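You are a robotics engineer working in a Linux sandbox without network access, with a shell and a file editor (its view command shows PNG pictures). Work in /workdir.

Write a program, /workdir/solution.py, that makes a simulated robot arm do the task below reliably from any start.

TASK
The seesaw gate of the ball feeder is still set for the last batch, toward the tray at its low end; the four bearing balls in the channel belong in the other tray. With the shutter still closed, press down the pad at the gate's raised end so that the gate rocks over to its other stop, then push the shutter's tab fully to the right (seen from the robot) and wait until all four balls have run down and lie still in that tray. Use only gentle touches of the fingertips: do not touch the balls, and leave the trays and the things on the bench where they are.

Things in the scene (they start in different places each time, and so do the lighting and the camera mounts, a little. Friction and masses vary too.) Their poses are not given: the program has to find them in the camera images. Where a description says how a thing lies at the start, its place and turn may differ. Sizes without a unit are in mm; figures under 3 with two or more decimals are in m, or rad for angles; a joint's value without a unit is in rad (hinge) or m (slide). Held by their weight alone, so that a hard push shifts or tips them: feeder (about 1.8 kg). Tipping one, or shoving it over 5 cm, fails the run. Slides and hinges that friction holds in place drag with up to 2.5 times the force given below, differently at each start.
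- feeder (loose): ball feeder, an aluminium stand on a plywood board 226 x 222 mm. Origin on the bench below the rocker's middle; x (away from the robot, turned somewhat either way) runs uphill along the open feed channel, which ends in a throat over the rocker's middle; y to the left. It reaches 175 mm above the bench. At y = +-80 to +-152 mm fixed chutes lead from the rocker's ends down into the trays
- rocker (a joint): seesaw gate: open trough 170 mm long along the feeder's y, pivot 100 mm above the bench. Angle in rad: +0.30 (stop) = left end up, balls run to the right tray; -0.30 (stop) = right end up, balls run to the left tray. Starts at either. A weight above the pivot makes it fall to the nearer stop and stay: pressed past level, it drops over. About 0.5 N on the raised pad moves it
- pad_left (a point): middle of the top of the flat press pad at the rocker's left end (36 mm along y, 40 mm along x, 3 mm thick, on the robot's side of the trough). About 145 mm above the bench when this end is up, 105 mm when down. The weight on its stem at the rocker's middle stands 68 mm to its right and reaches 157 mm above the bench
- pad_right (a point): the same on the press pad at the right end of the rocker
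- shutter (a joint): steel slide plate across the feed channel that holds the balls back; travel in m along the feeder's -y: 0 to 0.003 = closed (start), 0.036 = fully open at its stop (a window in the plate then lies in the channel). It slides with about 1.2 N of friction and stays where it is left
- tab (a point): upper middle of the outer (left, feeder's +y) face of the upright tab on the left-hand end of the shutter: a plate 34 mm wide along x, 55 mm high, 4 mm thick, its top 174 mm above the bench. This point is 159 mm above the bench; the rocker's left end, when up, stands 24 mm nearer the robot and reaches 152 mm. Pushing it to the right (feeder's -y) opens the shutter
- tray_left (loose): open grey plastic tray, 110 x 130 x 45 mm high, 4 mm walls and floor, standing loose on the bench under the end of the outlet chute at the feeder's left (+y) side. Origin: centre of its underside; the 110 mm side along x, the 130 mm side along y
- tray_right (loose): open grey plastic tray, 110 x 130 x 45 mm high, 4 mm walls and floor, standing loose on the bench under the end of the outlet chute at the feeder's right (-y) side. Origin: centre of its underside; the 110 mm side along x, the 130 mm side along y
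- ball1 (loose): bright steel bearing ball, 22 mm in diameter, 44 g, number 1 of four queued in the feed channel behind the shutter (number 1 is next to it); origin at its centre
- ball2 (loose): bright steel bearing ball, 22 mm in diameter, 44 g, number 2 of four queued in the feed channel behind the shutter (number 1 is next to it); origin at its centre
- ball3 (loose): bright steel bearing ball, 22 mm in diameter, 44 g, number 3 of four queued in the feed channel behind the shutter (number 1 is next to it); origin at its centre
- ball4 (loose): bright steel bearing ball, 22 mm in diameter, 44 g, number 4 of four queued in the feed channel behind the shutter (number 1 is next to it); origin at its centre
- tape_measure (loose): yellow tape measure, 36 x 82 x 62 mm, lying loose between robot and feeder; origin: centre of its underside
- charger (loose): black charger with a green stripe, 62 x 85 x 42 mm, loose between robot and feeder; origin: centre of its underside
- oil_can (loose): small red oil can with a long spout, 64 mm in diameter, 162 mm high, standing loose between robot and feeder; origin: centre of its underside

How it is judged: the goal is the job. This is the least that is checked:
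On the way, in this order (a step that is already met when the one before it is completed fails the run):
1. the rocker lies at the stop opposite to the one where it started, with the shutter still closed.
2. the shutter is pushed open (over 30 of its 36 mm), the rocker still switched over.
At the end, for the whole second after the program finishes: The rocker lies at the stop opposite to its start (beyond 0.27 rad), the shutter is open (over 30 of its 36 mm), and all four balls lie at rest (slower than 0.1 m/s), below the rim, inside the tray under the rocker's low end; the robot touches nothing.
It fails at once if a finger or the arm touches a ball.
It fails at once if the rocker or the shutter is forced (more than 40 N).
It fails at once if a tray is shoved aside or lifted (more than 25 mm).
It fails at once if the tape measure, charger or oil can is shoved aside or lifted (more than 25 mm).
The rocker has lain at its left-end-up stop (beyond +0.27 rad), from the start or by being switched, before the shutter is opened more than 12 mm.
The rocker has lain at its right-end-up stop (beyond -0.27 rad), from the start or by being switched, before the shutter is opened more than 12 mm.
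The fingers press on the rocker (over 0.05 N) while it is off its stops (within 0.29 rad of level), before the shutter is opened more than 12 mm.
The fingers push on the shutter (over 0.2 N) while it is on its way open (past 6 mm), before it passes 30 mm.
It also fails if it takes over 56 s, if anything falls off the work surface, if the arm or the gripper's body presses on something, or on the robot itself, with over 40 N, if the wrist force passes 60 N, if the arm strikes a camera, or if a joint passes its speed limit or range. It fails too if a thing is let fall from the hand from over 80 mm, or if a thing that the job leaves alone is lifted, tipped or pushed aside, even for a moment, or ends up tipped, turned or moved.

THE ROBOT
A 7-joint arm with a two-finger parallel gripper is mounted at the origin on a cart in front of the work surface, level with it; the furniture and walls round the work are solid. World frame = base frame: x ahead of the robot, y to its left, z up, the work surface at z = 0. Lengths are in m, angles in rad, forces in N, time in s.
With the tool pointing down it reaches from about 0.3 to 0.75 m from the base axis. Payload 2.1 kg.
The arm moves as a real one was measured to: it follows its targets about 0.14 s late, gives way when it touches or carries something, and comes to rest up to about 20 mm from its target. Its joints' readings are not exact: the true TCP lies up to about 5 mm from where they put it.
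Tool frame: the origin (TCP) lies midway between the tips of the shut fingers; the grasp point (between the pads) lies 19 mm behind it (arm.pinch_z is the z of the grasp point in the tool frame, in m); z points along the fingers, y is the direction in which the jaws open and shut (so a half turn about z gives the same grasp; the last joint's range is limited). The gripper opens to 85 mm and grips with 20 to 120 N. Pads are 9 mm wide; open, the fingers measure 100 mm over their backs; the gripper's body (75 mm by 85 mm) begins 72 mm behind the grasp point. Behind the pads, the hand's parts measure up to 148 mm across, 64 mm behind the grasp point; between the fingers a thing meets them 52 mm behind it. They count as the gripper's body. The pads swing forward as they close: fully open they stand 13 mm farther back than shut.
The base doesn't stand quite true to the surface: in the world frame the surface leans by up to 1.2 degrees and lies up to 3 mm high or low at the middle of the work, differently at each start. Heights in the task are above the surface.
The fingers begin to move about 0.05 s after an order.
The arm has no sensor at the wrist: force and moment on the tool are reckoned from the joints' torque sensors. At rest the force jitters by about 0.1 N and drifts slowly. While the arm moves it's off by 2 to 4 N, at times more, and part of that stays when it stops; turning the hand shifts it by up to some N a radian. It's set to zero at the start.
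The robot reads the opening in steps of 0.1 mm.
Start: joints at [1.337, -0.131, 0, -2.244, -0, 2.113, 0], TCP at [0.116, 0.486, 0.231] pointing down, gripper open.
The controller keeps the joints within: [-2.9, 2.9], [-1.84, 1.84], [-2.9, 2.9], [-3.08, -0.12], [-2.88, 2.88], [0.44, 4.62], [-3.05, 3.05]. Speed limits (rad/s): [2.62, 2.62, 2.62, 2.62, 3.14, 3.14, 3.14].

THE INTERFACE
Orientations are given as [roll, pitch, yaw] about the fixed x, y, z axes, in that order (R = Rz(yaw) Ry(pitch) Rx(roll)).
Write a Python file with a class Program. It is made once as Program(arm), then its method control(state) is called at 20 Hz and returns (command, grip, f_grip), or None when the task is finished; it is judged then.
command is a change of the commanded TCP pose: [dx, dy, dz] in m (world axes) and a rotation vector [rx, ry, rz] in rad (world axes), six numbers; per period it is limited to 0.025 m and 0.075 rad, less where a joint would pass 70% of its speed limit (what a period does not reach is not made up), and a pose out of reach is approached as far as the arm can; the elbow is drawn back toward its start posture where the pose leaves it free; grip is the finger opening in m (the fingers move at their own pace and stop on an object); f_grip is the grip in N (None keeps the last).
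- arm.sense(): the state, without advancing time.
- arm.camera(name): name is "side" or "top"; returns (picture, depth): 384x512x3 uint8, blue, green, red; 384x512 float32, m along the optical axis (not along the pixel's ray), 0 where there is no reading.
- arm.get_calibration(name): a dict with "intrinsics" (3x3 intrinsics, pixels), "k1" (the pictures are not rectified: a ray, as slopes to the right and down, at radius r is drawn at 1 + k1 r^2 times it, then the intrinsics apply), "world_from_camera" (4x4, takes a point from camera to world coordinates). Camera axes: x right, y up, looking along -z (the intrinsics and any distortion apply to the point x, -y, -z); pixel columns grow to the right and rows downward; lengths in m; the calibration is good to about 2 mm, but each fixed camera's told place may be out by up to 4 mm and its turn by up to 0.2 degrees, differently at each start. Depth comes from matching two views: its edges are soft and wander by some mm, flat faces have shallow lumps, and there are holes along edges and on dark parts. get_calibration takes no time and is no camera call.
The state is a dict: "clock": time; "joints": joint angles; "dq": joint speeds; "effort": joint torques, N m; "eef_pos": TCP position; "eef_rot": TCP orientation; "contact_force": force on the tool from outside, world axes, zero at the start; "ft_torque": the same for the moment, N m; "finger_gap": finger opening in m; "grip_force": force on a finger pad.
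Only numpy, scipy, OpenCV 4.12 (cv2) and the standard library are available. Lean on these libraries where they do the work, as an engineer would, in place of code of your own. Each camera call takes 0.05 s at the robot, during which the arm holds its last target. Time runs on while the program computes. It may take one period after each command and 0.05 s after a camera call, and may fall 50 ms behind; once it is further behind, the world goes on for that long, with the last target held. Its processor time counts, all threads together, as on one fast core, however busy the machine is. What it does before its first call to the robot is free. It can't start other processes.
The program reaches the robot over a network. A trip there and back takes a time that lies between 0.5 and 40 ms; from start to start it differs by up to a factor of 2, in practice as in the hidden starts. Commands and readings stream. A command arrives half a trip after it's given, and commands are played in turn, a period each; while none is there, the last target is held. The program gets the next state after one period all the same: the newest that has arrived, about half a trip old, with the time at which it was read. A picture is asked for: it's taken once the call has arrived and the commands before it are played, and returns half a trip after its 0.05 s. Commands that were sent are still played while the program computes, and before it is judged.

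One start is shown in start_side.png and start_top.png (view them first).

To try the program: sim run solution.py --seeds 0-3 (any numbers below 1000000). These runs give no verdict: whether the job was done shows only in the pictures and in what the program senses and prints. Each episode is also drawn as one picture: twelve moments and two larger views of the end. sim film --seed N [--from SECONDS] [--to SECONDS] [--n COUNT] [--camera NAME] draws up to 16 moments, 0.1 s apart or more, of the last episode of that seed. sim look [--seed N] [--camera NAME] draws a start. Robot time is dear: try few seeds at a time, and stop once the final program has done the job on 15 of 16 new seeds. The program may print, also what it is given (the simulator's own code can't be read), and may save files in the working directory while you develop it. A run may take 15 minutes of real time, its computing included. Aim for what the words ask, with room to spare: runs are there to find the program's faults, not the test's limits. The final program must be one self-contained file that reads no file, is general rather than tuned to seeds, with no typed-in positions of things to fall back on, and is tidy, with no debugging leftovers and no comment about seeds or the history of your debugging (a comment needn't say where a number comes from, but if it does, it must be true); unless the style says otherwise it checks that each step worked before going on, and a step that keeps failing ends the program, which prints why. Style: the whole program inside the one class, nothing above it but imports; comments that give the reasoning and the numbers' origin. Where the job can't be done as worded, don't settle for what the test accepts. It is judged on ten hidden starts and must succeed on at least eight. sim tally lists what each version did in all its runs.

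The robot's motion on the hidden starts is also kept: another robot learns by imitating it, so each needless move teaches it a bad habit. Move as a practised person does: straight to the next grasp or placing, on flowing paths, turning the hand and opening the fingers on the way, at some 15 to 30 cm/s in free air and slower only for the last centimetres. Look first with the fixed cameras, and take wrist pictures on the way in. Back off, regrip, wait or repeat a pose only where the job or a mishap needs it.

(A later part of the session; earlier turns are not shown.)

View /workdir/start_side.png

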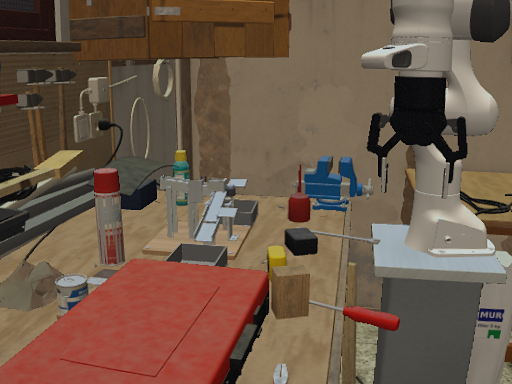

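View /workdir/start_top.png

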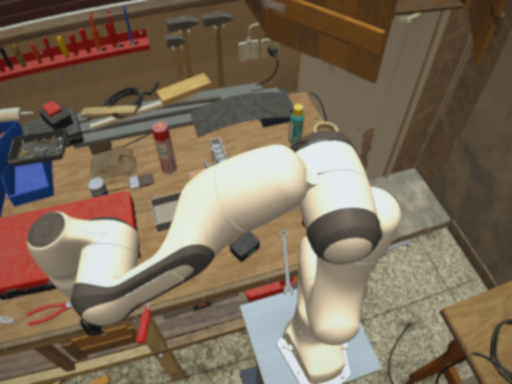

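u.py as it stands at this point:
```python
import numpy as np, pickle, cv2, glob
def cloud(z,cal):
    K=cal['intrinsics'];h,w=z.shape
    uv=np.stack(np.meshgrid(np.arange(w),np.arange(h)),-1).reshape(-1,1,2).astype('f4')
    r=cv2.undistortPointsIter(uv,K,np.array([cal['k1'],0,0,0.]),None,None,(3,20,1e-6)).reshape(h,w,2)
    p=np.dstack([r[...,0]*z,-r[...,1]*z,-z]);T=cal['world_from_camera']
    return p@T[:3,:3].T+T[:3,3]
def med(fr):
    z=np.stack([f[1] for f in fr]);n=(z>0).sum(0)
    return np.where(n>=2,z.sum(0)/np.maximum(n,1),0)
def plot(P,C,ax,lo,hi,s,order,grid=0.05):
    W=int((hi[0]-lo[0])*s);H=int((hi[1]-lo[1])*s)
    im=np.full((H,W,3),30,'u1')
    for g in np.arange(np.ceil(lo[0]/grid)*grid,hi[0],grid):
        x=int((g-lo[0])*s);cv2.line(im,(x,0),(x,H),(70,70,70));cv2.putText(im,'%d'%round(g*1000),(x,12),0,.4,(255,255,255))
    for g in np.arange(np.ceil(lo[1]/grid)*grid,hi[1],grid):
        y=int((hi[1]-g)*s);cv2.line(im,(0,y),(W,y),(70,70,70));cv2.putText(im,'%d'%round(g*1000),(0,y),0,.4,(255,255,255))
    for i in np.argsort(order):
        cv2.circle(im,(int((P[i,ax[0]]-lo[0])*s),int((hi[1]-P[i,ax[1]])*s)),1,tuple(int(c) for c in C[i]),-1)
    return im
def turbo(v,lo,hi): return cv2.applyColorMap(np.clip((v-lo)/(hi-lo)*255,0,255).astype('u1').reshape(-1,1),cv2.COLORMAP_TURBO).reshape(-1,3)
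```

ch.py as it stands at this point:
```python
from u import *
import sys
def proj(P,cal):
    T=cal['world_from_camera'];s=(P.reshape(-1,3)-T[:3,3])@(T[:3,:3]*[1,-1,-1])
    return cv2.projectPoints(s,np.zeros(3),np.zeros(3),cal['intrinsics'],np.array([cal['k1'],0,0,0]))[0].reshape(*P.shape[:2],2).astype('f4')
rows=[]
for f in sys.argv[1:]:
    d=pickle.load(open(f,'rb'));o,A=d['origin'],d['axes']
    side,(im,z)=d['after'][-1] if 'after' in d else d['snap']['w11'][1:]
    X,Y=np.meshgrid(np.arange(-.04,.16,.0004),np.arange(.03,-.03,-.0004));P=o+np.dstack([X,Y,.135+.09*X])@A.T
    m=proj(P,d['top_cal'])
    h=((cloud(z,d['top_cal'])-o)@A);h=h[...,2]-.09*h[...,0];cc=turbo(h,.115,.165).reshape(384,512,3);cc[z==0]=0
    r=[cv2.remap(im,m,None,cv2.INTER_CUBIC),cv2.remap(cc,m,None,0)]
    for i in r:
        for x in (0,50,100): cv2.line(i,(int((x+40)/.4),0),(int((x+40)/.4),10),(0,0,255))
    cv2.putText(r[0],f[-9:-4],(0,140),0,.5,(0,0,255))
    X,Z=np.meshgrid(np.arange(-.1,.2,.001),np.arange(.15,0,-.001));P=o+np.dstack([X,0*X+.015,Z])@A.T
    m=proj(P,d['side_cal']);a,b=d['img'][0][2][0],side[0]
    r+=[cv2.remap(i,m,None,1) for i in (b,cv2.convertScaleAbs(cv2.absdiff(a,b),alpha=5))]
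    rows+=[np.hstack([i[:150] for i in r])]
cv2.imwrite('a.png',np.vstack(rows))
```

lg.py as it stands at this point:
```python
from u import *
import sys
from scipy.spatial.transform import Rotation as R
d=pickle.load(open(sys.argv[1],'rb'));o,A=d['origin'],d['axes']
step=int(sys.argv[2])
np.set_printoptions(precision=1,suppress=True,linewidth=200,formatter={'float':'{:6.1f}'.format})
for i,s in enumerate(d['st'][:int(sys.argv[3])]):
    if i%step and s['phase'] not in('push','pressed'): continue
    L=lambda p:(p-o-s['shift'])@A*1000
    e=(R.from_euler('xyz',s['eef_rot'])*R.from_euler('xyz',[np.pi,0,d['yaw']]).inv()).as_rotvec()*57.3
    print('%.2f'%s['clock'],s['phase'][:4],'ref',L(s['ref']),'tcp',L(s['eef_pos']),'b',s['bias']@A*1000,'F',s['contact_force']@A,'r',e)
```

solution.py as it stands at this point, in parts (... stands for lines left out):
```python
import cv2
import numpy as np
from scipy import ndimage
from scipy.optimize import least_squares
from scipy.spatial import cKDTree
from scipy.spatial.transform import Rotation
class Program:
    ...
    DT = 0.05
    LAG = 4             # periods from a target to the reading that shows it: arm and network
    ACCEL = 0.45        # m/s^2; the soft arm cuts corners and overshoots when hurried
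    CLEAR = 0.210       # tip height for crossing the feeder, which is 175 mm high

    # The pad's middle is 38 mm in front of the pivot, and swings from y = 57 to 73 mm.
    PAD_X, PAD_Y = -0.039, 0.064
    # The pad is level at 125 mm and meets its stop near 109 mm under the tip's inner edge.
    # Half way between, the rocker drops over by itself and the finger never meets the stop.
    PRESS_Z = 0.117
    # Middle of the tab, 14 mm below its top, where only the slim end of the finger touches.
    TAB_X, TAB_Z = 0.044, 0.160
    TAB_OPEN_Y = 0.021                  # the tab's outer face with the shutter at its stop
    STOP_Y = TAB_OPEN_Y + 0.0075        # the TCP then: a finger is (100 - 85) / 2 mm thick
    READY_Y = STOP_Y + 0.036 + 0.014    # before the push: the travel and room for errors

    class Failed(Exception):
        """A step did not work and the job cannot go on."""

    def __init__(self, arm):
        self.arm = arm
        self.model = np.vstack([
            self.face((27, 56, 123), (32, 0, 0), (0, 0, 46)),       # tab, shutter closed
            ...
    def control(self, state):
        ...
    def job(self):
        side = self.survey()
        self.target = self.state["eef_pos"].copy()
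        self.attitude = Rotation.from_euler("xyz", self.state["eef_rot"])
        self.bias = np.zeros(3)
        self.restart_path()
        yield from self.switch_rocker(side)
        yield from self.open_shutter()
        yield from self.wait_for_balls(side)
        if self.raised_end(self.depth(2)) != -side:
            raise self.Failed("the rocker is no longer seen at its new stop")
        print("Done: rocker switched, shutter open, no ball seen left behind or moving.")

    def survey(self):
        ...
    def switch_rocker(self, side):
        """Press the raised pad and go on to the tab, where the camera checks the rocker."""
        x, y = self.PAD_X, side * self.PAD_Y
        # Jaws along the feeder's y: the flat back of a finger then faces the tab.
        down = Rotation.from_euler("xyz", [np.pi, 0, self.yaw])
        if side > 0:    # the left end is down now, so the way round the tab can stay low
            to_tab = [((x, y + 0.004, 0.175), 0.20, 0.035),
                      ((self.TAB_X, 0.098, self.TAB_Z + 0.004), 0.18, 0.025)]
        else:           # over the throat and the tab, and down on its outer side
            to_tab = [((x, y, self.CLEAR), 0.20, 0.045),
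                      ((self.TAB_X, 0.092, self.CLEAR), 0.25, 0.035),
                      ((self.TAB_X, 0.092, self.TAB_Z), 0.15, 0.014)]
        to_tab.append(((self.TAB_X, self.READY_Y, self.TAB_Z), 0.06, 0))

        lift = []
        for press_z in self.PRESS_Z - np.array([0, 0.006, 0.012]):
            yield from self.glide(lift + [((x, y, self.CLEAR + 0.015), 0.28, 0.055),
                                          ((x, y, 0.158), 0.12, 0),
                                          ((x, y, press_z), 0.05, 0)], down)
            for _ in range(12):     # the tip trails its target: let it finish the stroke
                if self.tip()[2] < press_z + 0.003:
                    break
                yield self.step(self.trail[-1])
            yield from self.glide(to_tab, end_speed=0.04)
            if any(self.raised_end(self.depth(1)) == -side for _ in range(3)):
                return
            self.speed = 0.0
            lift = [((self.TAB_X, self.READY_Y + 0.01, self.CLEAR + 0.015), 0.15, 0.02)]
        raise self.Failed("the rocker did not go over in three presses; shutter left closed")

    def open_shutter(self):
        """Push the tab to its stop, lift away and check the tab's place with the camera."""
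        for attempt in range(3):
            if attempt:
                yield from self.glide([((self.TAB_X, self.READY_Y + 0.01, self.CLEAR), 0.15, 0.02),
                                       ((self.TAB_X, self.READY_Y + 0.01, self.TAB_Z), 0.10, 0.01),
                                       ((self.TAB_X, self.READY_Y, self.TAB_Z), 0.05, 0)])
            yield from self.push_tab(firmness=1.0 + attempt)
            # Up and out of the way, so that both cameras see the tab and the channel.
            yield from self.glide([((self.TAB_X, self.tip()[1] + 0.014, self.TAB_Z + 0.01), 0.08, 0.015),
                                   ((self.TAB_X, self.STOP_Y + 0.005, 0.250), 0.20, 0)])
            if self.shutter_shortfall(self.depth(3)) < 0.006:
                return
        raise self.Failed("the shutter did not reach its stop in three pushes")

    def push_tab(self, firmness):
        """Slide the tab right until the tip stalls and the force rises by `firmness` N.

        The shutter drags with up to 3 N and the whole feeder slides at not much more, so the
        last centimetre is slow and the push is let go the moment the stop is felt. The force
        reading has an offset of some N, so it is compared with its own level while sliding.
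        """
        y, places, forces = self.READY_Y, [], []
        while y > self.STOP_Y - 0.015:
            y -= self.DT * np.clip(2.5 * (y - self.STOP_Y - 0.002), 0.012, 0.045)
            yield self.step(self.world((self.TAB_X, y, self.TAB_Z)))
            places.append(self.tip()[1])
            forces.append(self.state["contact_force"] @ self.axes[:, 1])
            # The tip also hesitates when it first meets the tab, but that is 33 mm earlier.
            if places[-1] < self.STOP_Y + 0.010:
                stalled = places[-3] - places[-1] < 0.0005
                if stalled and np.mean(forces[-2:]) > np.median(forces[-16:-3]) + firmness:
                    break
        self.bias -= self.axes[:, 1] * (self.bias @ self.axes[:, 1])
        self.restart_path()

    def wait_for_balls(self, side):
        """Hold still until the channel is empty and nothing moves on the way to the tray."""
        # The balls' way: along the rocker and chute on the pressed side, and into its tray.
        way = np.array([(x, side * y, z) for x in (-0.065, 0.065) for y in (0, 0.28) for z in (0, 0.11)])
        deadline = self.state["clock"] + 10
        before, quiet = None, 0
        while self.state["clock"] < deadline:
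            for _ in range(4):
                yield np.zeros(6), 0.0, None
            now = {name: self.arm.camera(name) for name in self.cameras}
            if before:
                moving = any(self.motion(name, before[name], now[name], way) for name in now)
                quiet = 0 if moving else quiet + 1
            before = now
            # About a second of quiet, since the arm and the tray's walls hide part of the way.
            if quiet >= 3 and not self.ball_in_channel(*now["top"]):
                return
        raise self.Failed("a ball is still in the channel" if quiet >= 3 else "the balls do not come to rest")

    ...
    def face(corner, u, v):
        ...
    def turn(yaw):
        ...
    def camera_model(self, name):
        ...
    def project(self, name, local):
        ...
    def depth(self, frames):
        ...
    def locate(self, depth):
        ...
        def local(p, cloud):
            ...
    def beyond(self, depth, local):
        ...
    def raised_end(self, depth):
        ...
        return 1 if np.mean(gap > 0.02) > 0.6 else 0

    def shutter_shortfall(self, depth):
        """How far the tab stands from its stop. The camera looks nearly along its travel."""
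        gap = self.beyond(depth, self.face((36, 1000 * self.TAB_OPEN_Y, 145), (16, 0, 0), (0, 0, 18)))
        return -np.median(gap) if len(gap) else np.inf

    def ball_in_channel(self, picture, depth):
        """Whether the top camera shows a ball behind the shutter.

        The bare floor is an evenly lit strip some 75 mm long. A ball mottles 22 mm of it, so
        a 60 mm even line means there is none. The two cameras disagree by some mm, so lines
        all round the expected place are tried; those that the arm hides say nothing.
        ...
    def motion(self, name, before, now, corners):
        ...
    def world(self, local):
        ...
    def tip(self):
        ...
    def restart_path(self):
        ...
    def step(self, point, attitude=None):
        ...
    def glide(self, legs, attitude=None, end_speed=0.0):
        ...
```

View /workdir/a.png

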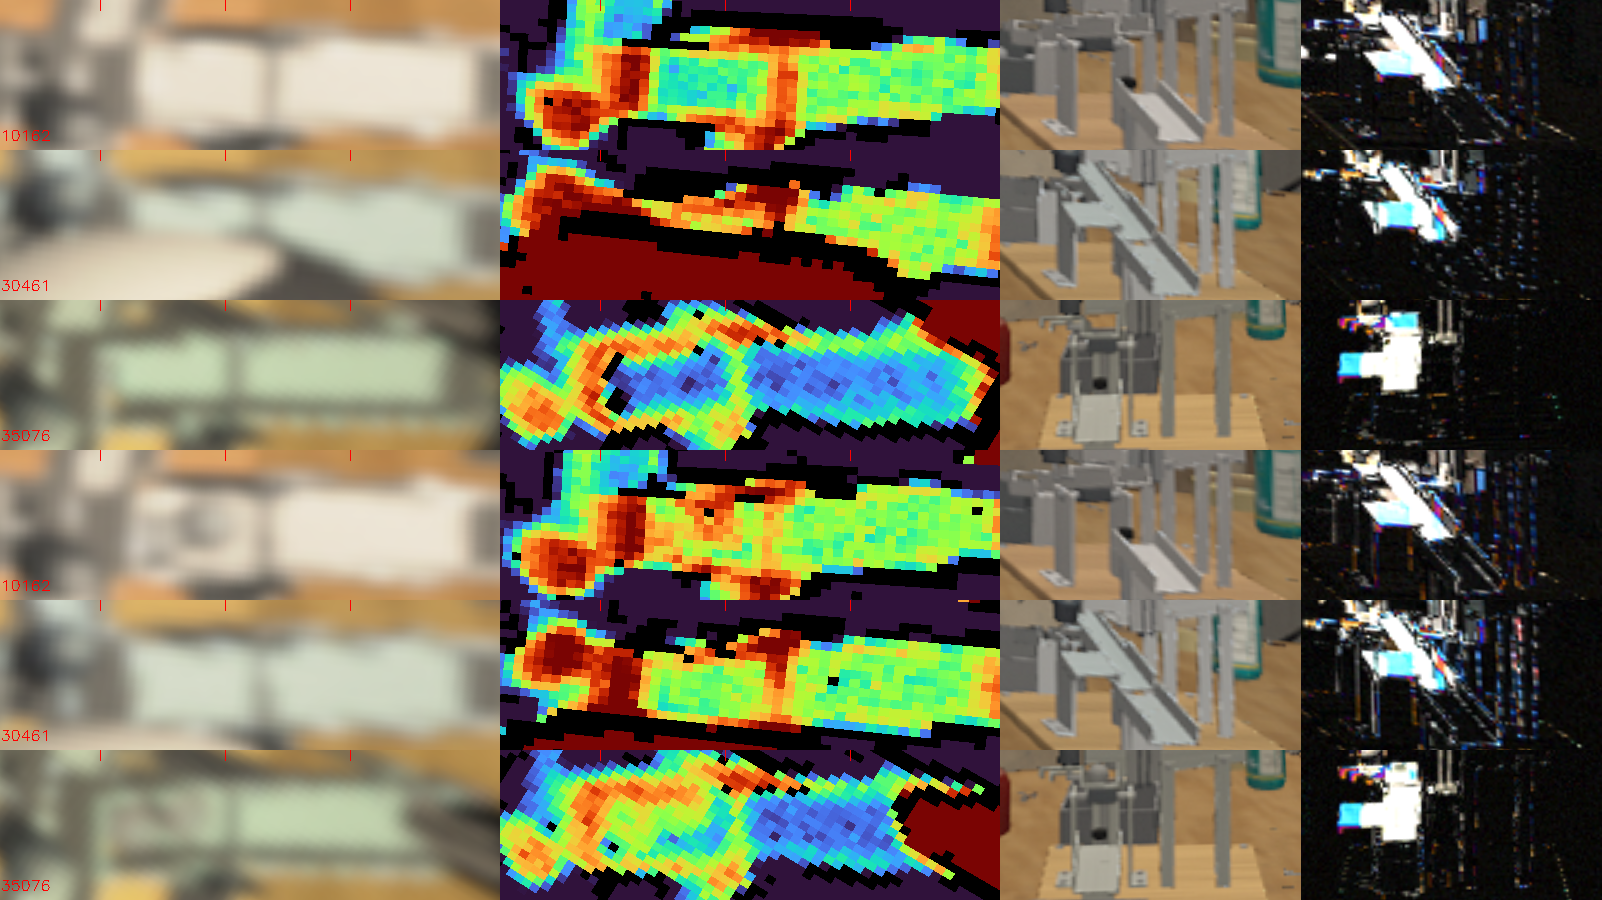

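```bash
cd /workdir; cp solution.py v1.py; cat > ed.py <<'E'
import re
s=open('solution.py').read()
def sub(name,new):
    global s
    s,n=re.subn(r'    def %s\(.*?(?=\n    def |\n    # ---|\n    @static)'%name,lambda m:new.rstrip()+'\n',s,flags=re.S);assert n==1
sub('push_tab','''    def push_tab(self, firmness):
        """Slide the tab right until the tip stalls and the force rises by `firmness` N.

        The stroke is brisk: balls that squeeze through a slowly opening window arrive close
        together and bridge in the throat. But the shutter drags with up to 3 N and the whole
        feeder slides at not much more, so the stroke fades out at the stop and is let go the
        moment the stop is felt. It is not steered sideways, which would drag the feeder along.
        """
        right, speed = -self.axes[:, 1], self.PUSH_SPEED
        places, forces = [], []
        while self.tip()[1] > self.STOP_Y - 0.010:
            self.target = self.target + right * speed * self.DT
            yield np.r_[right * speed * self.DT, 0, 0, 0], 0.0, None
            places.append(self.tip()[1])
            forces.append(-self.state["contact_force"] @ right)
            # The reading is some N off, so it is compared with its own recent level.
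            if forces[-1] > forces[0] + 12 or len(places) > 100:
                break       # blocked on the way; the camera will say how far it got
            # The tip runs on for LAG periods, about 10 mm, after its target has slowed.
            # (It also hesitates when it first meets the tab, but that is long before this.)
            if places[-1] < self.STOP_Y + 0.009:
                speed = 0.015
                stalled = places[-2] - places[-1] < 0.0003
                if stalled and forces[-1] > np.median(forces[-10:-2]) + firmness:
                    break
        lead = self.target - self.state["eef_pos"]
        self.bias = lead - right * (lead @ right)       # drop only the part that pushes
        self.restart_path()
''')
sub('ball_in_channel','''    def balls_left(self, picture, depth):
        """Whether the top camera shows a ball in the channel or throat; None if it can't see.

        The bare floor is evenly lit, from the throat's front wall to the channel's end,
        but for the shutter's edge across it; balls mottle it. The two cameras disagree by up
        to a centimetre, so the most even band round the expected place is the one that counts.
        """
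        band = np.array([(x, y, 0.0) for x in np.r_[-44:-7:2, 9:46:2] for y in (-4, 0, 4)])
        shifts = np.array([(x, y, 0.0) for x in range(46, 79, 2) for y in range(-10, 11, 2)])
        floor = (shifts[:, None] + band).reshape(-1, 3) / 1000
        floor[:, 2] = 0.135 + 0.09 * floor[:, 0]
        at, expected = self.project("top", floor)
        grey = picture[at].mean(axis=1).reshape(len(shifts), -1)
        hidden = ((depth[at] > 0) & (depth[at] < expected - 0.06)).reshape(len(shifts), -1).any(axis=1)
        mottle = np.ptp(grey, axis=1) / grey.mean(axis=1)
        self.mottle = (round(hidden.mean(), 2), round(mottle[~hidden].min(initial=9), 3), shifts[mottle.argmin()][:2])
        if mottle[~hidden].min(initial=1) < 0.1:
            return False
        return None if hidden.mean() > 0.3 else True
''')
s=s.replace('self.ball_in_channel(','self.balls_left(')
s=s.replace('''    class Failed''','''    PUSH_SPEED = 0.055

    class Failed''',1)
s=s.replace('STOP_Y = TAB_OPEN_Y + 0.0075 ','STOP_Y = TAB_OPEN_Y + 0.0065 ')
s=s.replace('''self.TAB_Z + 0.01), 0.08, 0.015),
                                   ((self.TAB_X, self.STOP_Y + 0.005, 0.250), 0.20, 0)])''','''self.TAB_Z + 0.01), 0.08, 0.015),
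                                   ((self.TAB_X, self.STOP_Y + 0.010, 0.225), 0.20, 0.025),
                                   ((self.TAB_X, -0.025, 0.260), 0.20, 0)])''')
s=s.replace('to_tab, end_speed=0.04','to_tab, end_speed=self.PUSH_SPEED')
s=s.replace('''and not self.balls_left(*now["top"]):
                return''',''':
                print("LEFT", self.balls_left(*now["top"]))
                return''')
open('solution.py','w').write(s)
E
python3 ed.py; sed -i 's/ball_in_channel/balls_left/g' dev.py; python3 dev.py
cat > t2.py <<'E'
from u import *
import sys
from solution import Program
class A:
    def __init__(s,d): s.d=d
    def get_calibration(s,n): return s.d[n+'_cal']
for f in sys.argv[1:]:
    d=pickle.load(open(f,'rb'));p=Program(A(d));p.origin,p.axes=d['origin'],d['axes']
    side,top=d['after'][-1] if 'after' in d else d['snap']['w11'][1:]
    print(f,p.balls_left(*top),getattr(p,'mottle',''))
E
mkdir -p old; mv d/r_* d/run_* old/; python3 t2.py old/*; sim run trial.py --seeds 0-3; python3 ch.py d/r_*
```

View /workdir/a.png

```text
old/r_10162.pkl True (np.float64(0.0), np.float64(0.335), array([ 78., -10.]))
old/r_30461.pkl False (np.float64(0.05), np.float64(0.051), array([64.,  0.]))
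old/r_35076.pkl True (np.float64(0.04), np.float64(0.272), array([72.,  6.]))
old/run_10162.pkl False (np.float64(0.0), np.float64(0.03), array([66., -4.]))
old/run_30461.pkl None (np.float64(0.34), np.float64(0.165), array([64.,  4.]))
old/run_35076.pkl False (np.float64(0.0), np.float64(0.065), array([54.,  2.]))
seed 0: ran (13.32 s, 0.1 s of it while the program computed)
  peaks (forces smoothed over 0.04 s; joint_speed as a share of its limit): {'wrist_N': 4.92, 'joint_speed': 0.25}
  printed:
    pose [ 0.477  0.021 -0.005] -0.25 match 0.8
    LEFT False
    Done: rocker switched, shutter open, no ball seen left behind or moving.
    end -1 (n190 1.00 0.00) | end 1 (n103 0.00 0.99) | stop y 29.3 t 7.6 | short -1.0 | s0 | t0 | s1 | t0 | s1 | t0 | chan False (np.float64(0.0), np.float64(0.04), array([66., -4.])) | end 1 (n151 0.00 0.99) | done at 10.5
    d/r_10162.pkl
seed 1: ran (13.17 s, 0.12 s of it while the program computed)
  peaks (forces smoothed over 0.04 s; joint_speed as a share of its limit): {'wrist_N': 4.36, 'joint_speed': 0.2}
  printed:
    pose [0.452 0.089 0.001] 0.24 match 0.85
    LEFT False
    Done: rocker switched, shutter open, no ball seen left behind or moving.
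    end -1 (n190 1.00 0.00) | end 1 (n162 0.00 0.99) | stop y 25.1 t 7.5 | short -1.7 | s7 | t0 | s0 | t0 | s0 | t0 | chan False (np.float64(0.0), np.float64(0.081), array([54.,  2.])) | end 1 (n167 0.00 0.99) | done at 10.4
    d/r_35076.pkl
seed 2: ran (12.56 s, 0.05 s of it while the program computed)
  peaks (forces smoothed over 0.04 s; joint_speed as a share of its limit): {'wrist_N': 4.4, 'joint_speed': 0.25}
  printed:
    pose [ 0.525  0.027 -0.007] -0.21 match 0.79
    LEFT False
    Done: rocker switched, shutter open, no ball seen left behind or moving.
    end 1 (n177 0.03 0.90) | end -1 (n190 1.00 0.00) | stop y 24.8 t 6.7 | short 2.8 | s1 | t0 | s1 | t0 | s1 | t0 | chan False (np.float64(0.0), np.float64(0.069), array([64.,  0.])) | end -1 (n190 1.00 0.00) | done at 9.8
    d/r_30461.pkl
seed 3: ran (13.57 s, 0.2 s of it while the program computed)
  peaks (forces smoothed over 0.04 s; joint_speed as a share of its limit): {'wrist_N': 4.72, 'joint_speed': 0.23}
  printed:
    pose [ 0.488 -0.02   0.002] 0.05 match 0.86
    LEFT False
    Done: rocker switched, shutter open, no ball seen left behind or moving.
    end -1 (n190 1.00 0.00) | end 1 (n101 0.03 0.92) | stop y 26.1 t 8.0 | short -2.2 | s1 | t0 | s1 | t0 | s1 | t0 | chan False (np.float64(0.0), np.float64(0.081), array([56., -4.])) | end 1 (n135 0.00 0.99) | done at 10.9
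    d/r_00860.pkl
seed 0 drawn, picture: /workdir/pics/film_16_0.png
seed 1 drawn, picture: /workdir/pics/film_16_1.png
seed 2 drawn, picture: /workdir/pics/film_16_2.png
seed 3 drawn, picture: /workdir/pics/film_16_3.png
4 run
```

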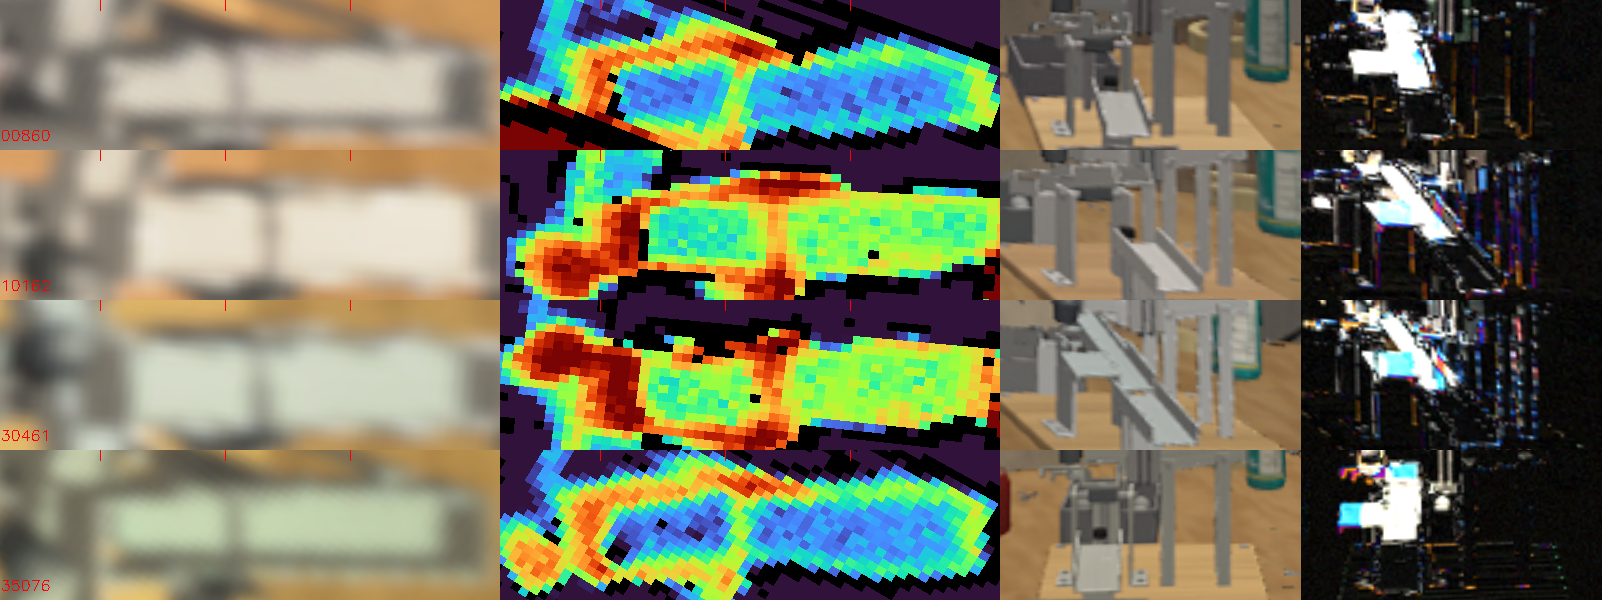

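```bash
cd /workdir; cat > pl.py <<'E'
from u import *
import sys
from solution import Program
class A:
    def __init__(s,d): s.d=d
    def get_calibration(s,n): return s.d[n+'_cal']
np.set_printoptions(precision=1,suppress=True,linewidth=250,formatter={'float':'{:5.1f}'.format})
for f in sys.argv[1:]:
    d=pickle.load(open(f,'rb'));S=d['st'];o,X=d['origin'],d['axes'];p=Program(A(d));p.origin,p.axes=o,X
    I=[i for i,s in enumerate(S) if s['phase']=='push'];I=range(I[0]-2,I[-1]+8)
    T=np.array([(S[i]['eef_pos']-S[i]['shift']-o)@X*1000 for i in I]);F=np.array([S[i]['contact_force']@X for i in I])
    z0=med([i[2] for i in d['img'][:3]]);z1=med([a[0] for a in d['after']]);fc=np.vstack([p.face((85,14.5,145),(45,0,4),(0,0,10)),p.face((-12,95,73),(24,0,0),(0,40,-11))])
    print(f,'feeder moved along ray %.1f'%(1000*(np.median(p.beyond(z1,fc))-np.median(p.beyond(z0,fc)))));print('y ',T[:,1]);print('Fy',F[:,1]);print('x ',T[::3,0],'z',T[::3,2])
E
python3 pl.py d/r_*
```

```text
d/r_00860.pkl feeder moved along ray 1.5
y  [ 89.0  89.2  88.8  84.1  81.7  79.2  76.8  74.4  71.8  69.1  66.3  63.5  61.3  60.0  59.0  57.9  56.4  54.5  52.3  49.7  46.9  43.9  40.9  37.8  34.8  31.9  29.2  27.8  26.9  26.4  26.1  26.0  26.2  26.4  26.5  26.6  27.2]
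Fy [ -1.0  -2.8  -1.2   0.2   0.7  -0.1   0.0  -0.0  -0.2   0.5  -0.7  -0.8   1.1   0.8   1.9   2.5   2.1   2.8   2.8   3.4   3.2   2.2   2.5   2.1   2.9   3.2   3.1   3.4   4.1   3.8   4.0   4.6   2.1  -0.5  -0.9  -2.3  -2.2]
x  [ 43.2  44.5  45.1  45.5  45.8  45.9  46.0  46.0  45.9  45.7  45.7  45.7  46.7] z [173.6 155.6 155.7 155.7 155.7 155.7 155.7 155.6 155.6 155.5 155.6 155.6 158.4]
d/r_10162.pkl feeder moved along ray 1.3
y  [ 88.8  89.2  89.1  84.8  82.9  81.1  79.2  77.2  75.1  72.6  70.0  67.2  64.5  62.6  61.0  59.4  57.6  55.5  53.2  50.5  47.7  44.8  41.8  38.9  36.0  33.1  31.2  30.2  29.6  29.3  29.1  29.2  29.6  30.0  30.4  31.2]
Fy [ -3.0  -2.5  -4.4  -3.4  -1.9  -1.9  -3.0  -2.3  -2.4  -2.4  -1.8  -1.0   0.4  -0.2  -0.0   1.4   1.1  -0.0  -0.2   0.3   1.2   0.9   1.6   1.2  -1.1  -0.2   1.1   1.4   2.5   3.1   3.4   2.2  -1.4  -1.6  -3.6  -3.6]
x  [ 43.9  45.1  47.3  49.3  50.0  49.9  49.9  49.9  49.9  50.0  49.9  49.8] z [173.7 154.9 154.9 155.1 155.1 155.1 155.1 155.1 155.1 155.2 155.2 155.7]
d/r_30461.pkl feeder moved along ray 1.4
y  [ 90.1  90.7  89.7  80.0  76.7  74.1  72.0  70.1  68.4  66.5  64.5  62.3  60.0  58.5  57.2  55.9  54.3  52.4  50.1  47.6  44.8  41.9  38.9  35.9  32.9  30.0  27.5  25.5  24.9  24.8  24.8  24.9  25.4  26.1  26.9  28.2]
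Fy [ -1.5  -1.1  -0.3  -0.4   0.6  -0.4  -0.2   0.4   0.7   0.2  -0.5   0.5   2.2   2.6   3.4   3.3   4.0   4.6   3.3   2.8   2.8   1.5   2.3   3.1   2.3   1.4   2.1   6.0   5.0   3.6   4.2   2.6  -0.2  -0.3  -0.9  -2.0]
x  [ 29.5  48.2  50.8  52.4  54.4  54.3  54.3  54.2  54.2  54.1  53.9  53.8] z [164.1 154.5 154.7 154.8 155.5 155.5 155.5 155.5 155.6 155.6 155.6 156.5]
d/r_35076.pkl feeder moved along ray 1.2
y  [ 89.3  89.4  89.2  84.3  82.1  79.9  77.7  75.4  73.0  70.4  67.6  64.8  62.0  59.8  58.2  56.7  55.2  53.4  51.3  48.9  46.2  43.3  40.3  37.3  34.4  31.4  28.6  26.7  25.8  25.3  25.1  25.1  25.1  25.4  25.4  25.5  25.9]
Fy [  2.8   1.5   0.9   3.0   3.4   4.1   3.7   3.5   3.5   3.2   1.9   4.3   2.8   5.8   6.1   4.8   6.1   6.6   6.0   5.9   5.1   4.0   5.5   5.8   4.9   5.4   5.6   5.6   5.6   6.8   7.2   7.4   6.6   3.0   2.8   1.7   0.9]
x  [ 44.7  44.4  45.3  46.0  46.8  47.1  47.2  47.1  47.0  46.9  46.9  46.9  47.9] z [174.5 154.8 154.9 154.9 155.0 154.9 154.8 154.8 154.8 154.8 154.8 154.9 157.9]
```

```bash
cd /workdir; cat > ed2.py <<'E'
import re
s=open('solution.py').read()
def sub(name,new):
    global s
    s,n=re.subn(r'    def %s\(.*?(?=\n    def |\n    # ---|\n    @static)'%name,lambda m:new.rstrip()+'\n',s,flags=re.S);assert n==1
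def rep(a,b):
    global s
    assert s.count(a)==1,a
    s=s.replace(a,b)
rep('''        places, forces = [], []
        while self.tip()[1] > self.STOP_Y - 0.010:
''','''        for y in np.arange(self.READY_Y, self.STOP_Y, -speed * self.DT)[1:]:
            if self.tip()[1] < self.STOP_Y + 0.040:     # about to touch
                break
            yield self.step(self.world((self.TAB_X, y, self.TAB_Z)))

        places, forces = [], []
        while self.tip()[1] > self.STOP_Y - 0.010:
''')
rep("if places[-1] < self.STOP_Y + 0.009:","if places[-1] < self.STOP_Y + 0.012:")
rep("TAB_X, TAB_Z = 0.044, 0.160","TAB_X, TAB_Z = 0.042, 0.161")
rep('''((self.TAB_X, self.STOP_Y + 0.010, 0.225), 0.20, 0.025),
                                   ((self.TAB_X, -0.025, 0.260), 0.20, 0)])''','''((self.TAB_X, self.STOP_Y + 0.010, 0.225), 0.20, 0.025),
                                   (self.WATCH, 0.20, 0)])''')
rep('''    PUSH_SPEED = 0.055
''','''    PUSH_SPEED = 0.055                  # keeps the window's edge ahead of the first ball
    # Above and right of the channel: from here the elbow doesn't hide it from the top camera.
    WATCH = (TAB_X, -0.025, 0.260)
''')
rep("yield from self.wait_for_balls(side)","yield from self.run_balls_down(side)")
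rep('''        print("Done: rocker switched, shutter open, no ball seen left behind or moving.")''','''        print("Done: rocker switched, shutter open, balls at rest.")''')
sub('wait_for_balls','''    def run_balls_down(self, side):
        """Wait for the balls; if they bridge in the throat, rock the gate a little under them."""
        for nudge in range(4):
            if nudge:
                print("Balls are stuck in the throat; nudging the gate.")
                yield from self.nudge_gate(-side, 0.141 - 0.002 * nudge)
            stuck = self.balls_left(*(yield from self.wait_until_still(side)))
            if stuck is None:
                print("The arm hides the channel, so it could not be checked for balls.")
            if not stuck:
                return
        raise self.Failed("balls are still stuck in the feeder after three nudges")

    def nudge_gate(self, end, low):
        """Dip the raised pad, well short of level, and let it fall back to its stop."""
        x, y = self.PAD_X, end * self.PAD_Y
        yield from self.glide([((x, y, self.CLEAR), 0.20, 0.03), ((x, y, 0.162), 0.10, 0), ((x, y, low), 0.04, 0)])
        yield from self.finish_stroke(low)
        yield from self.glide([((x, y, 0.235), 0.20, 0.04), (self.WATCH, 0.20, 0)])

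    def finish_stroke(self, low):
        """The tip trails its target: give it up to 0.6 s to come down to this height."""
        for _ in range(12):
            if self.tip()[2] < low + 0.003:
                return
            yield self.step(self.trail[-1])

    def wait_until_still(self, side):
        """Hold still until nothing moves on the balls' way; return the top camera's last frame."""
        # The way: along the rocker and the chute on the pressed side, and into the tray.
        way = np.array([(x, side * y, z) for x in (-0.065, 0.065) for y in (0, 0.28) for z in (0, 0.11)])
        deadline = self.state["clock"] + 8
        before, quiet = None, 0
        while self.state["clock"] < deadline:
            for _ in range(4):
                yield np.zeros(6), 0.0, None
            now = {name: self.arm.camera(name) for name in self.cameras}
            if before:
                moving = any(self.motion(name, before[name], now[name], way) for name in now)
                quiet = 0 if moving else quiet + 1
            before = now
            # About a second of quiet, since the arm and the tray's walls hide part of the way.
            if quiet == 3:
                return now["top"]
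        raise self.Failed("the balls do not come to rest")
''')
rep('''            for _ in range(12):     # the tip trails its target: let it finish the stroke
                if self.tip()[2] < press_z + 0.003:
                    break
                yield self.step(self.trail[-1])
''','''            yield from self.finish_stroke(press_z)
''')
rep("min(initial=1) < 0.1:","min(initial=1) < 0.16:     # measured: empty under 0.1, jammed over 0.25")
open('solution.py','w').write(s)
E
python3 ed2.py; python3 dev.py; sed -e 's/^            if places\[-1\] < self.STOP_Y + 0.012:/            if places[-1] < self.STOP_Y + 0.024: speed = 0.012\n&/' -e 's/speed = 0.015/speed = 0.012/' trial.py > slow.py; rm d/r_*; sim run slow.py --seeds 0-3
```

```text
seed 0: ran (13.73 s)
  peaks (forces smoothed over 0.04 s; joint_speed as a share of its limit): {'wrist_N': 3.94, 'joint_speed': 0.24}
  printed:
    pose [ 0.477  0.021 -0.005] -0.25 match 0.8
    Done: rocker switched, shutter open, balls at rest.
    end -1 (n190 1.00 0.00) | end 1 (n103 0.00 0.99) | stop y 28.6 t 8.1 | short 2.9 | s1 | t0 | s1 | t0 | s1 | t0 | chan False (np.float64(0.0), np.float64(0.049), array([66., -2.])) | end 1 (n167 0.04 0.91) | done at 11.0
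    d/r_10162.pkl
seed 1: ran (13.78 s, 0.07 s of it while the program computed)
  peaks (forces smoothed over 0.04 s; joint_speed as a share of its limit): {'wrist_N': 3.7, 'joint_speed': 0.2}
  printed:
    pose [0.452 0.089 0.001] 0.24 match 0.85
    Done: rocker switched, shutter open, balls at rest.
    end -1 (n190 1.00 0.00) | end 1 (n154 0.00 0.97) | stop y 27.2 t 8.2 | short 1.2 | s1 | t0 | s0 | t0 | s1 | t0 | chan False (np.float64(0.0), np.float64(0.069), array([54.,  2.])) | end 1 (n168 0.01 0.96) | done at 11.1
    d/r_35076.pkl
seed 2: ran (13.82 s, 0.06 s of it while the program computed)
  peaks (forces smoothed over 0.04 s; joint_speed as a share of its limit): {'wrist_N': 4.75, 'joint_speed': 0.24}
  printed:
    pose [ 0.525  0.027 -0.007] -0.21 match 0.79
    Done: rocker switched, shutter open, balls at rest.
    end 1 (n177 0.03 0.90) | end -1 (n190 1.00 0.00) | stop y 25.8 t 8.1 | short 3.6 | s1 | t0 | s0 | t0 | s0 | t0 | chan False (np.float64(0.0), np.float64(0.056), array([64.,  0.])) | end -1 (n190 1.00 0.00) | done at 11.0
    d/r_30461.pkl
seed 3: ran (19.57 s, 0.05 s of it while the program computed)
  peaks (forces smoothed over 0.04 s; joint_speed as a share of its limit): {'wrist_N': 4.72, 'joint_speed': 0.23}
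  printed:
    pose [ 0.488 -0.02   0.002] 0.04 match 0.89
    Balls are stuck in the throat; nudging the gate.
    Done: rocker switched, shutter open, balls at rest.
    end -1 (n190 1.00 0.00) | end 1 (n116 0.03 0.93) | stop y 28.5 t 8.6 | short 0.3 | s1 | t0 | s1 | t0 | s1 | t0 | chan True (np.float64(0.0), np.float64(0.198), array([78.,  4.])) | s25 | s1 | t0 | s1 | t0 | s1 | t0 | chan False (np.float64(0.0), np.float64(0.079), array([56., -2.])) | end 1 (n157 0.01 0.97) | done at 16.9
    d/r_00860.pkl
seed 0 drawn, picture: /workdir/pics/film_20_0.png
seed 1 drawn, picture: /workdir/pics/film_20_1.png
seed 2 drawn, picture: /workdir/pics/film_20_2.png
seed 3 drawn, picture: /workdir/pics/film_20_3.png
4 run
```

```bash
cd /workdir; cat > t3.py <<'E'
from u import *
import sys
from solution import Program
from ch0 import proj
class A:
    def __init__(s,d): s.d=d
    def get_calibration(s,n): return s.d[n+'_cal']
np.set_printoptions(precision=2,suppress=True,linewidth=250)
rows=[]
for f in sys.argv[1:]:
    d=pickle.load(open(f,'rb'));p=Program(A(d));p.origin,p.axes=d['origin'],d['axes']
    tops=[i[2] for i in d['img'] if i[1]=='top']
    for top in ([d['snap']['w11'][2]] if not tops else [tops[3]]+([tops[-1]] if len(tops)>6 else [])):
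        print(f,p.balls_left(*top),getattr(p,'mottle',''))
        X,Y=np.meshgrid(np.arange(-.04,.16,.0004),np.arange(.03,-.03,-.0004));P=p.origin+np.dstack([X,Y,.135+.09*X])@p.axes.T
        rows.append(cv2.remap(top[0],proj(P,d['top_cal']),None,cv2.INTER_CUBIC))
while len(rows)%3: rows.append(rows[0]*0)
cv2.imwrite('a.png',np.vstack([np.hstack(rows[i:i+3]) for i in range(0,len(rows),3)]))
E
head -5 ch.py > ch0.py; for f in d/r_*; do cp $f old/s_$(basename $f); done; python3 t3.py old/*; python3 pl.py d/r_30461.pkl; python3 lg.py d/r_00860.pkl 3 400 | awk '$1>11' | cut -c1-125
```

View /workdir/a.png

```text
old/r_10162.pkl True (np.float64(0.0), np.float64(0.335), array([ 78., -10.]))
old/r_30461.pkl False (np.float64(0.0), np.float64(0.058), array([64.,  0.]))
old/r_35076.pkl True (np.float64(0.0), np.float64(0.258), array([76.,  4.]))
old/run_10162.pkl False (np.float64(0.0), np.float64(0.03), array([66., -4.]))
old/run_30461.pkl None (np.float64(0.34), np.float64(0.165), array([64.,  4.]))
old/run_35076.pkl False (np.float64(0.0), np.float64(0.065), array([54.,  2.]))
old/s_r_00860.pkl True (np.float64(0.0), np.float64(0.198), array([78.,  4.]))
old/s_r_00860.pkl False (np.float64(0.0), np.float64(0.079), array([56., -2.]))
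old/s_r_10162.pkl False (np.float64(0.0), np.float64(0.049), array([66., -2.]))
old/s_r_30461.pkl False (np.float64(0.0), np.float64(0.056), array([64.,  0.]))
old/s_r_35076.pkl False (np.float64(0.0), np.float64(0.069), array([54.,  2.]))
d/r_30461.pkl feeder moved along ray 0.4
y  [ 90.0  90.6  89.6  80.0  76.7  74.4  73.5  73.5  73.1  71.7  69.2  65.5  61.3  57.5  54.6  52.3  50.3  48.3  46.3  44.4  42.9  41.6  40.8  40.2  39.8  39.5  39.2  38.9  38.5  38.1  37.5  37.0  36.5  35.9  35.4  34.8  34.3  33.8  33.2  32.6  32.1
  31.6  31.0  30.5  30.0  29.4  28.9  28.3  27.8  27.3  26.7  26.2  25.9  25.9  25.8  25.9  25.8  25.8  26.0  26.7  27.7  29.1  30.6]
Fy [ -1.0  -1.1  -0.8  -0.2   0.1  -1.4  -0.7  -0.0   0.4   0.4  -0.1   0.4   0.2   3.6   3.4   3.2   3.5   4.1   3.4   2.7   2.4   0.9   1.1   1.8   1.9   1.4   1.5   1.7   2.5   1.9   2.6   2.3   2.6   2.9   3.2   2.5   2.5   2.0   2.6   2.8   2.5
   2.4   3.5   4.0   3.6   3.5   2.5   2.9   2.5   2.2   2.6   3.0   4.4   2.9   3.5   3.1   4.4   4.1   1.7  -0.7  -1.3  -1.3  -2.5]
x  [ 27.7  46.2  47.6  47.9  49.2  48.7  48.3  48.1  47.6  47.4  47.4  47.4  47.4  47.3  47.4  47.4  47.3  47.1  46.8  46.6  46.0] z [165.1 155.5 156.8 158.8 158.8 159.1 159.3 159.5 159.7 159.8 159.8 159.8 159.8 159.9 159.9 159.9 159.9 160.0 160.1 160.3 160.8]
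11.11 back ref [  42.0  -25.0  260.0] tcp [  41.7  -23.0  260.5] b [  -3.5    0.3    7.2] F [  -0.3   -1.0   -2.5] r [  -0.1 
11.42 back ref [  42.0  -25.0  260.0] tcp [  41.8  -22.4  260.5] b [  -3.5    0.3    7.2] F [  -0.7   -1.5   -2.9] r [  -0.1 
11.72 back ref [  40.6  -23.5  259.1] tcp [  41.8  -22.4  260.5] b [  -3.5    0.4    6.7] F [  -1.0   -1.4   -3.2] r [  -0.1 
11.88 back ref [  33.3  -15.4  254.6] tcp [  41.7  -23.1  260.5] b [  -3.4   -0.1    6.5] F [  -0.5   -1.3   -3.1] r [  -0.1 
12.03 back ref [  19.7   -0.5  246.2] tcp [  38.8  -21.1  257.0] b [  -3.6   -0.0    6.4] F [   0.3   -3.4   -0.6] r [  -0.1 
12.18 back ref [   1.4   19.6  234.9] tcp [  28.9   -9.2  247.0] b [  -3.8    0.1    6.5] F [   2.6   -3.9    0.4] r [  -0.2 
12.32 back ref [ -17.2   40.1  223.4] tcp [  13.7    8.8  236.7] b [  -4.1    0.3    6.6] F [   2.1   -4.1   -1.4] r [  -0.3 
12.47 back ref [ -32.2   56.6  209.4] tcp [  -6.1   30.1  226.4] b [  -4.4    0.5    6.6] F [  -0.4   -3.1   -2.2] r [  -0.6 
12.62 back ref [ -38.6   63.5  188.8] tcp [ -25.1   49.6  214.4] b [  -4.7    0.7    6.7] F [   0.3   -2.9   -1.2] r [  -0.9 
12.78 back ref [ -39.0   64.0  172.3] tcp [ -37.2   60.3  198.1] b [  -4.8    0.9    6.6] F [  -1.1   -0.7    1.0] r [  -1.0 
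12.93 back ref [ -39.0   64.0  161.2] tcp [ -43.2   61.4  180.3] b [  -4.3    1.3    6.1] F [   0.2   -3.0   -1.5] r [  -0.9 
13.07 back ref [ -39.0   64.0  155.2] tcp [ -44.2   61.5  167.1] b [  -3.0    1.9    5.3] F [  -0.8   -2.2   -0.8] r [  -0.9 
13.22 back ref [ -39.0   64.0  149.2] tcp [ -42.2   61.8  158.8] b [  -1.9    2.6    4.7] F [  -0.4   -2.6    0.0] r [  -0.8 
13.38 back ref [ -39.0   64.0  143.2] tcp [ -41.0   62.1  153.1] b [  -1.2    3.2    4.2] F [   1.3   -1.4   -1.7] r [  -0.8 
13.53 back ref [ -39.0   64.0  139.0] tcp [ -40.6   62.4  147.5] b [  -0.7    3.7    3.5] F [   0.1   -0.3    0.7] r [  -0.7 
13.68 back ref [ -39.0   64.0  139.0] tcp [ -40.4   63.4  142.6] b [  -0.2    4.0    2.6] F [   0.6   -1.1    0.2] r [  -0.7 
13.82 back ref [ -39.0   64.0  143.9] tcp [ -40.4   63.8  141.2] b [   0.3    4.1    1.7] F [  -0.7   -1.8    0.9] r [  -0.7 
13.97 back ref [ -39.0   64.0  158.7] tcp [ -40.0   63.8  141.5] b [   0.5    4.1    1.4] F [  -1.1   -1.7   -0.4] r [  -0.7 
14.12 back ref [ -39.0   64.0  183.2] tcp [ -37.3   63.8  146.5] b [   0.5    4.1    1.8] F [  -1.2   -1.4   -4.3] r [  -0.7 
14.28 back ref [ -37.6   62.4  211.9] tcp [ -36.0   63.5  166.1] b [   0.3    4.2    2.2] F [  -0.8   -2.0   -5.8] r [  -0.8 
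14.43 back ref [ -29.3   53.4  231.8] tcp [ -34.5   63.1  198.2] b [   0.1    4.2    2.6] F [   0.4   -3.2   -2.2] r [  -0.9 
14.57 back ref [ -13.1   35.5  243.0] tcp [ -31.5   59.3  227.0] b [  -0.1    4.1    2.7] F [  -3.2   -1.0   -2.7] r [  -0.8 
14.72 back ref [   6.4   14.1  249.0] tcp [ -22.2   48.6  243.6] b [  -0.0    3.9    2.5] F [  -2.5    0.5   -1.5] r [  -0.3 
14.88 back ref [  24.4   -5.6  254.6] tcp [  -6.9   28.4  252.6] b [   0.3    3.5    2.3] F [  -2.2    0.5   -1.0] r [   0.2 
15.03 back ref [  36.2  -18.7  258.2] tcp [  13.3    5.0  256.3] b [   0.8    3.1    1.9] F [  -2.3   -2.8   -2.9] r [   0.3 
15.18 back ref [  41.5  -24.5  259.8] tcp [  30.1  -11.3  257.0] b [   1.4    2.4    1.8] F [   0.2   -1.1   -1.6] r [   0.2 
15.32 back ref [  42.0  -25.0  260.0] tcp [  40.2  -19.6  257.8] b [   1.6    2.0    1.9] F [  -0.7   -1.4   -1.9] r [   0.1 
15.47 back ref [  42.0  -25.0  260.0] tcp [  43.3  -22.2  258.3] b [   1.6    2.0    1.9] F [  -0.3   -2.2   -3.3] r [   0.1 
15.78 back ref [  42.0  -25.0  260.0] tcp [  43.3  -22.3  258.8] b [   1.6    2.0    1.9] F [   0.3   -1.9   -2.7] r [   0.1 
16.09 back ref [  42.0  -25.0  260.0] tcp [  43.3  -22.3  258.8] b [   1.6    2.0    1.9] F [   0.2   -2.1   -2.6] r [   0.1 
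16.40 back ref [  42.0  -25.0  260.0] tcp [  43.3  -22.9  258.8] b [   1.6    2.0    1.9] F [   0.1   -2.0   -1.8] r [   0.1 
16.55 back ref [  42.0  -25.0  260.0] tcp [  43.2  -23.0  258.8] b [   1.6    2.0    1.9] F [  -0.3   -1.8   -2.0] r [   0.1 
16.86 back ref [  42.0  -25.0  260.0] tcp [  43.2  -23.4  258.8] b [   1.6    2.0    1.9] F [  -1.0   -1.7   -2.3] r [   0.1
```

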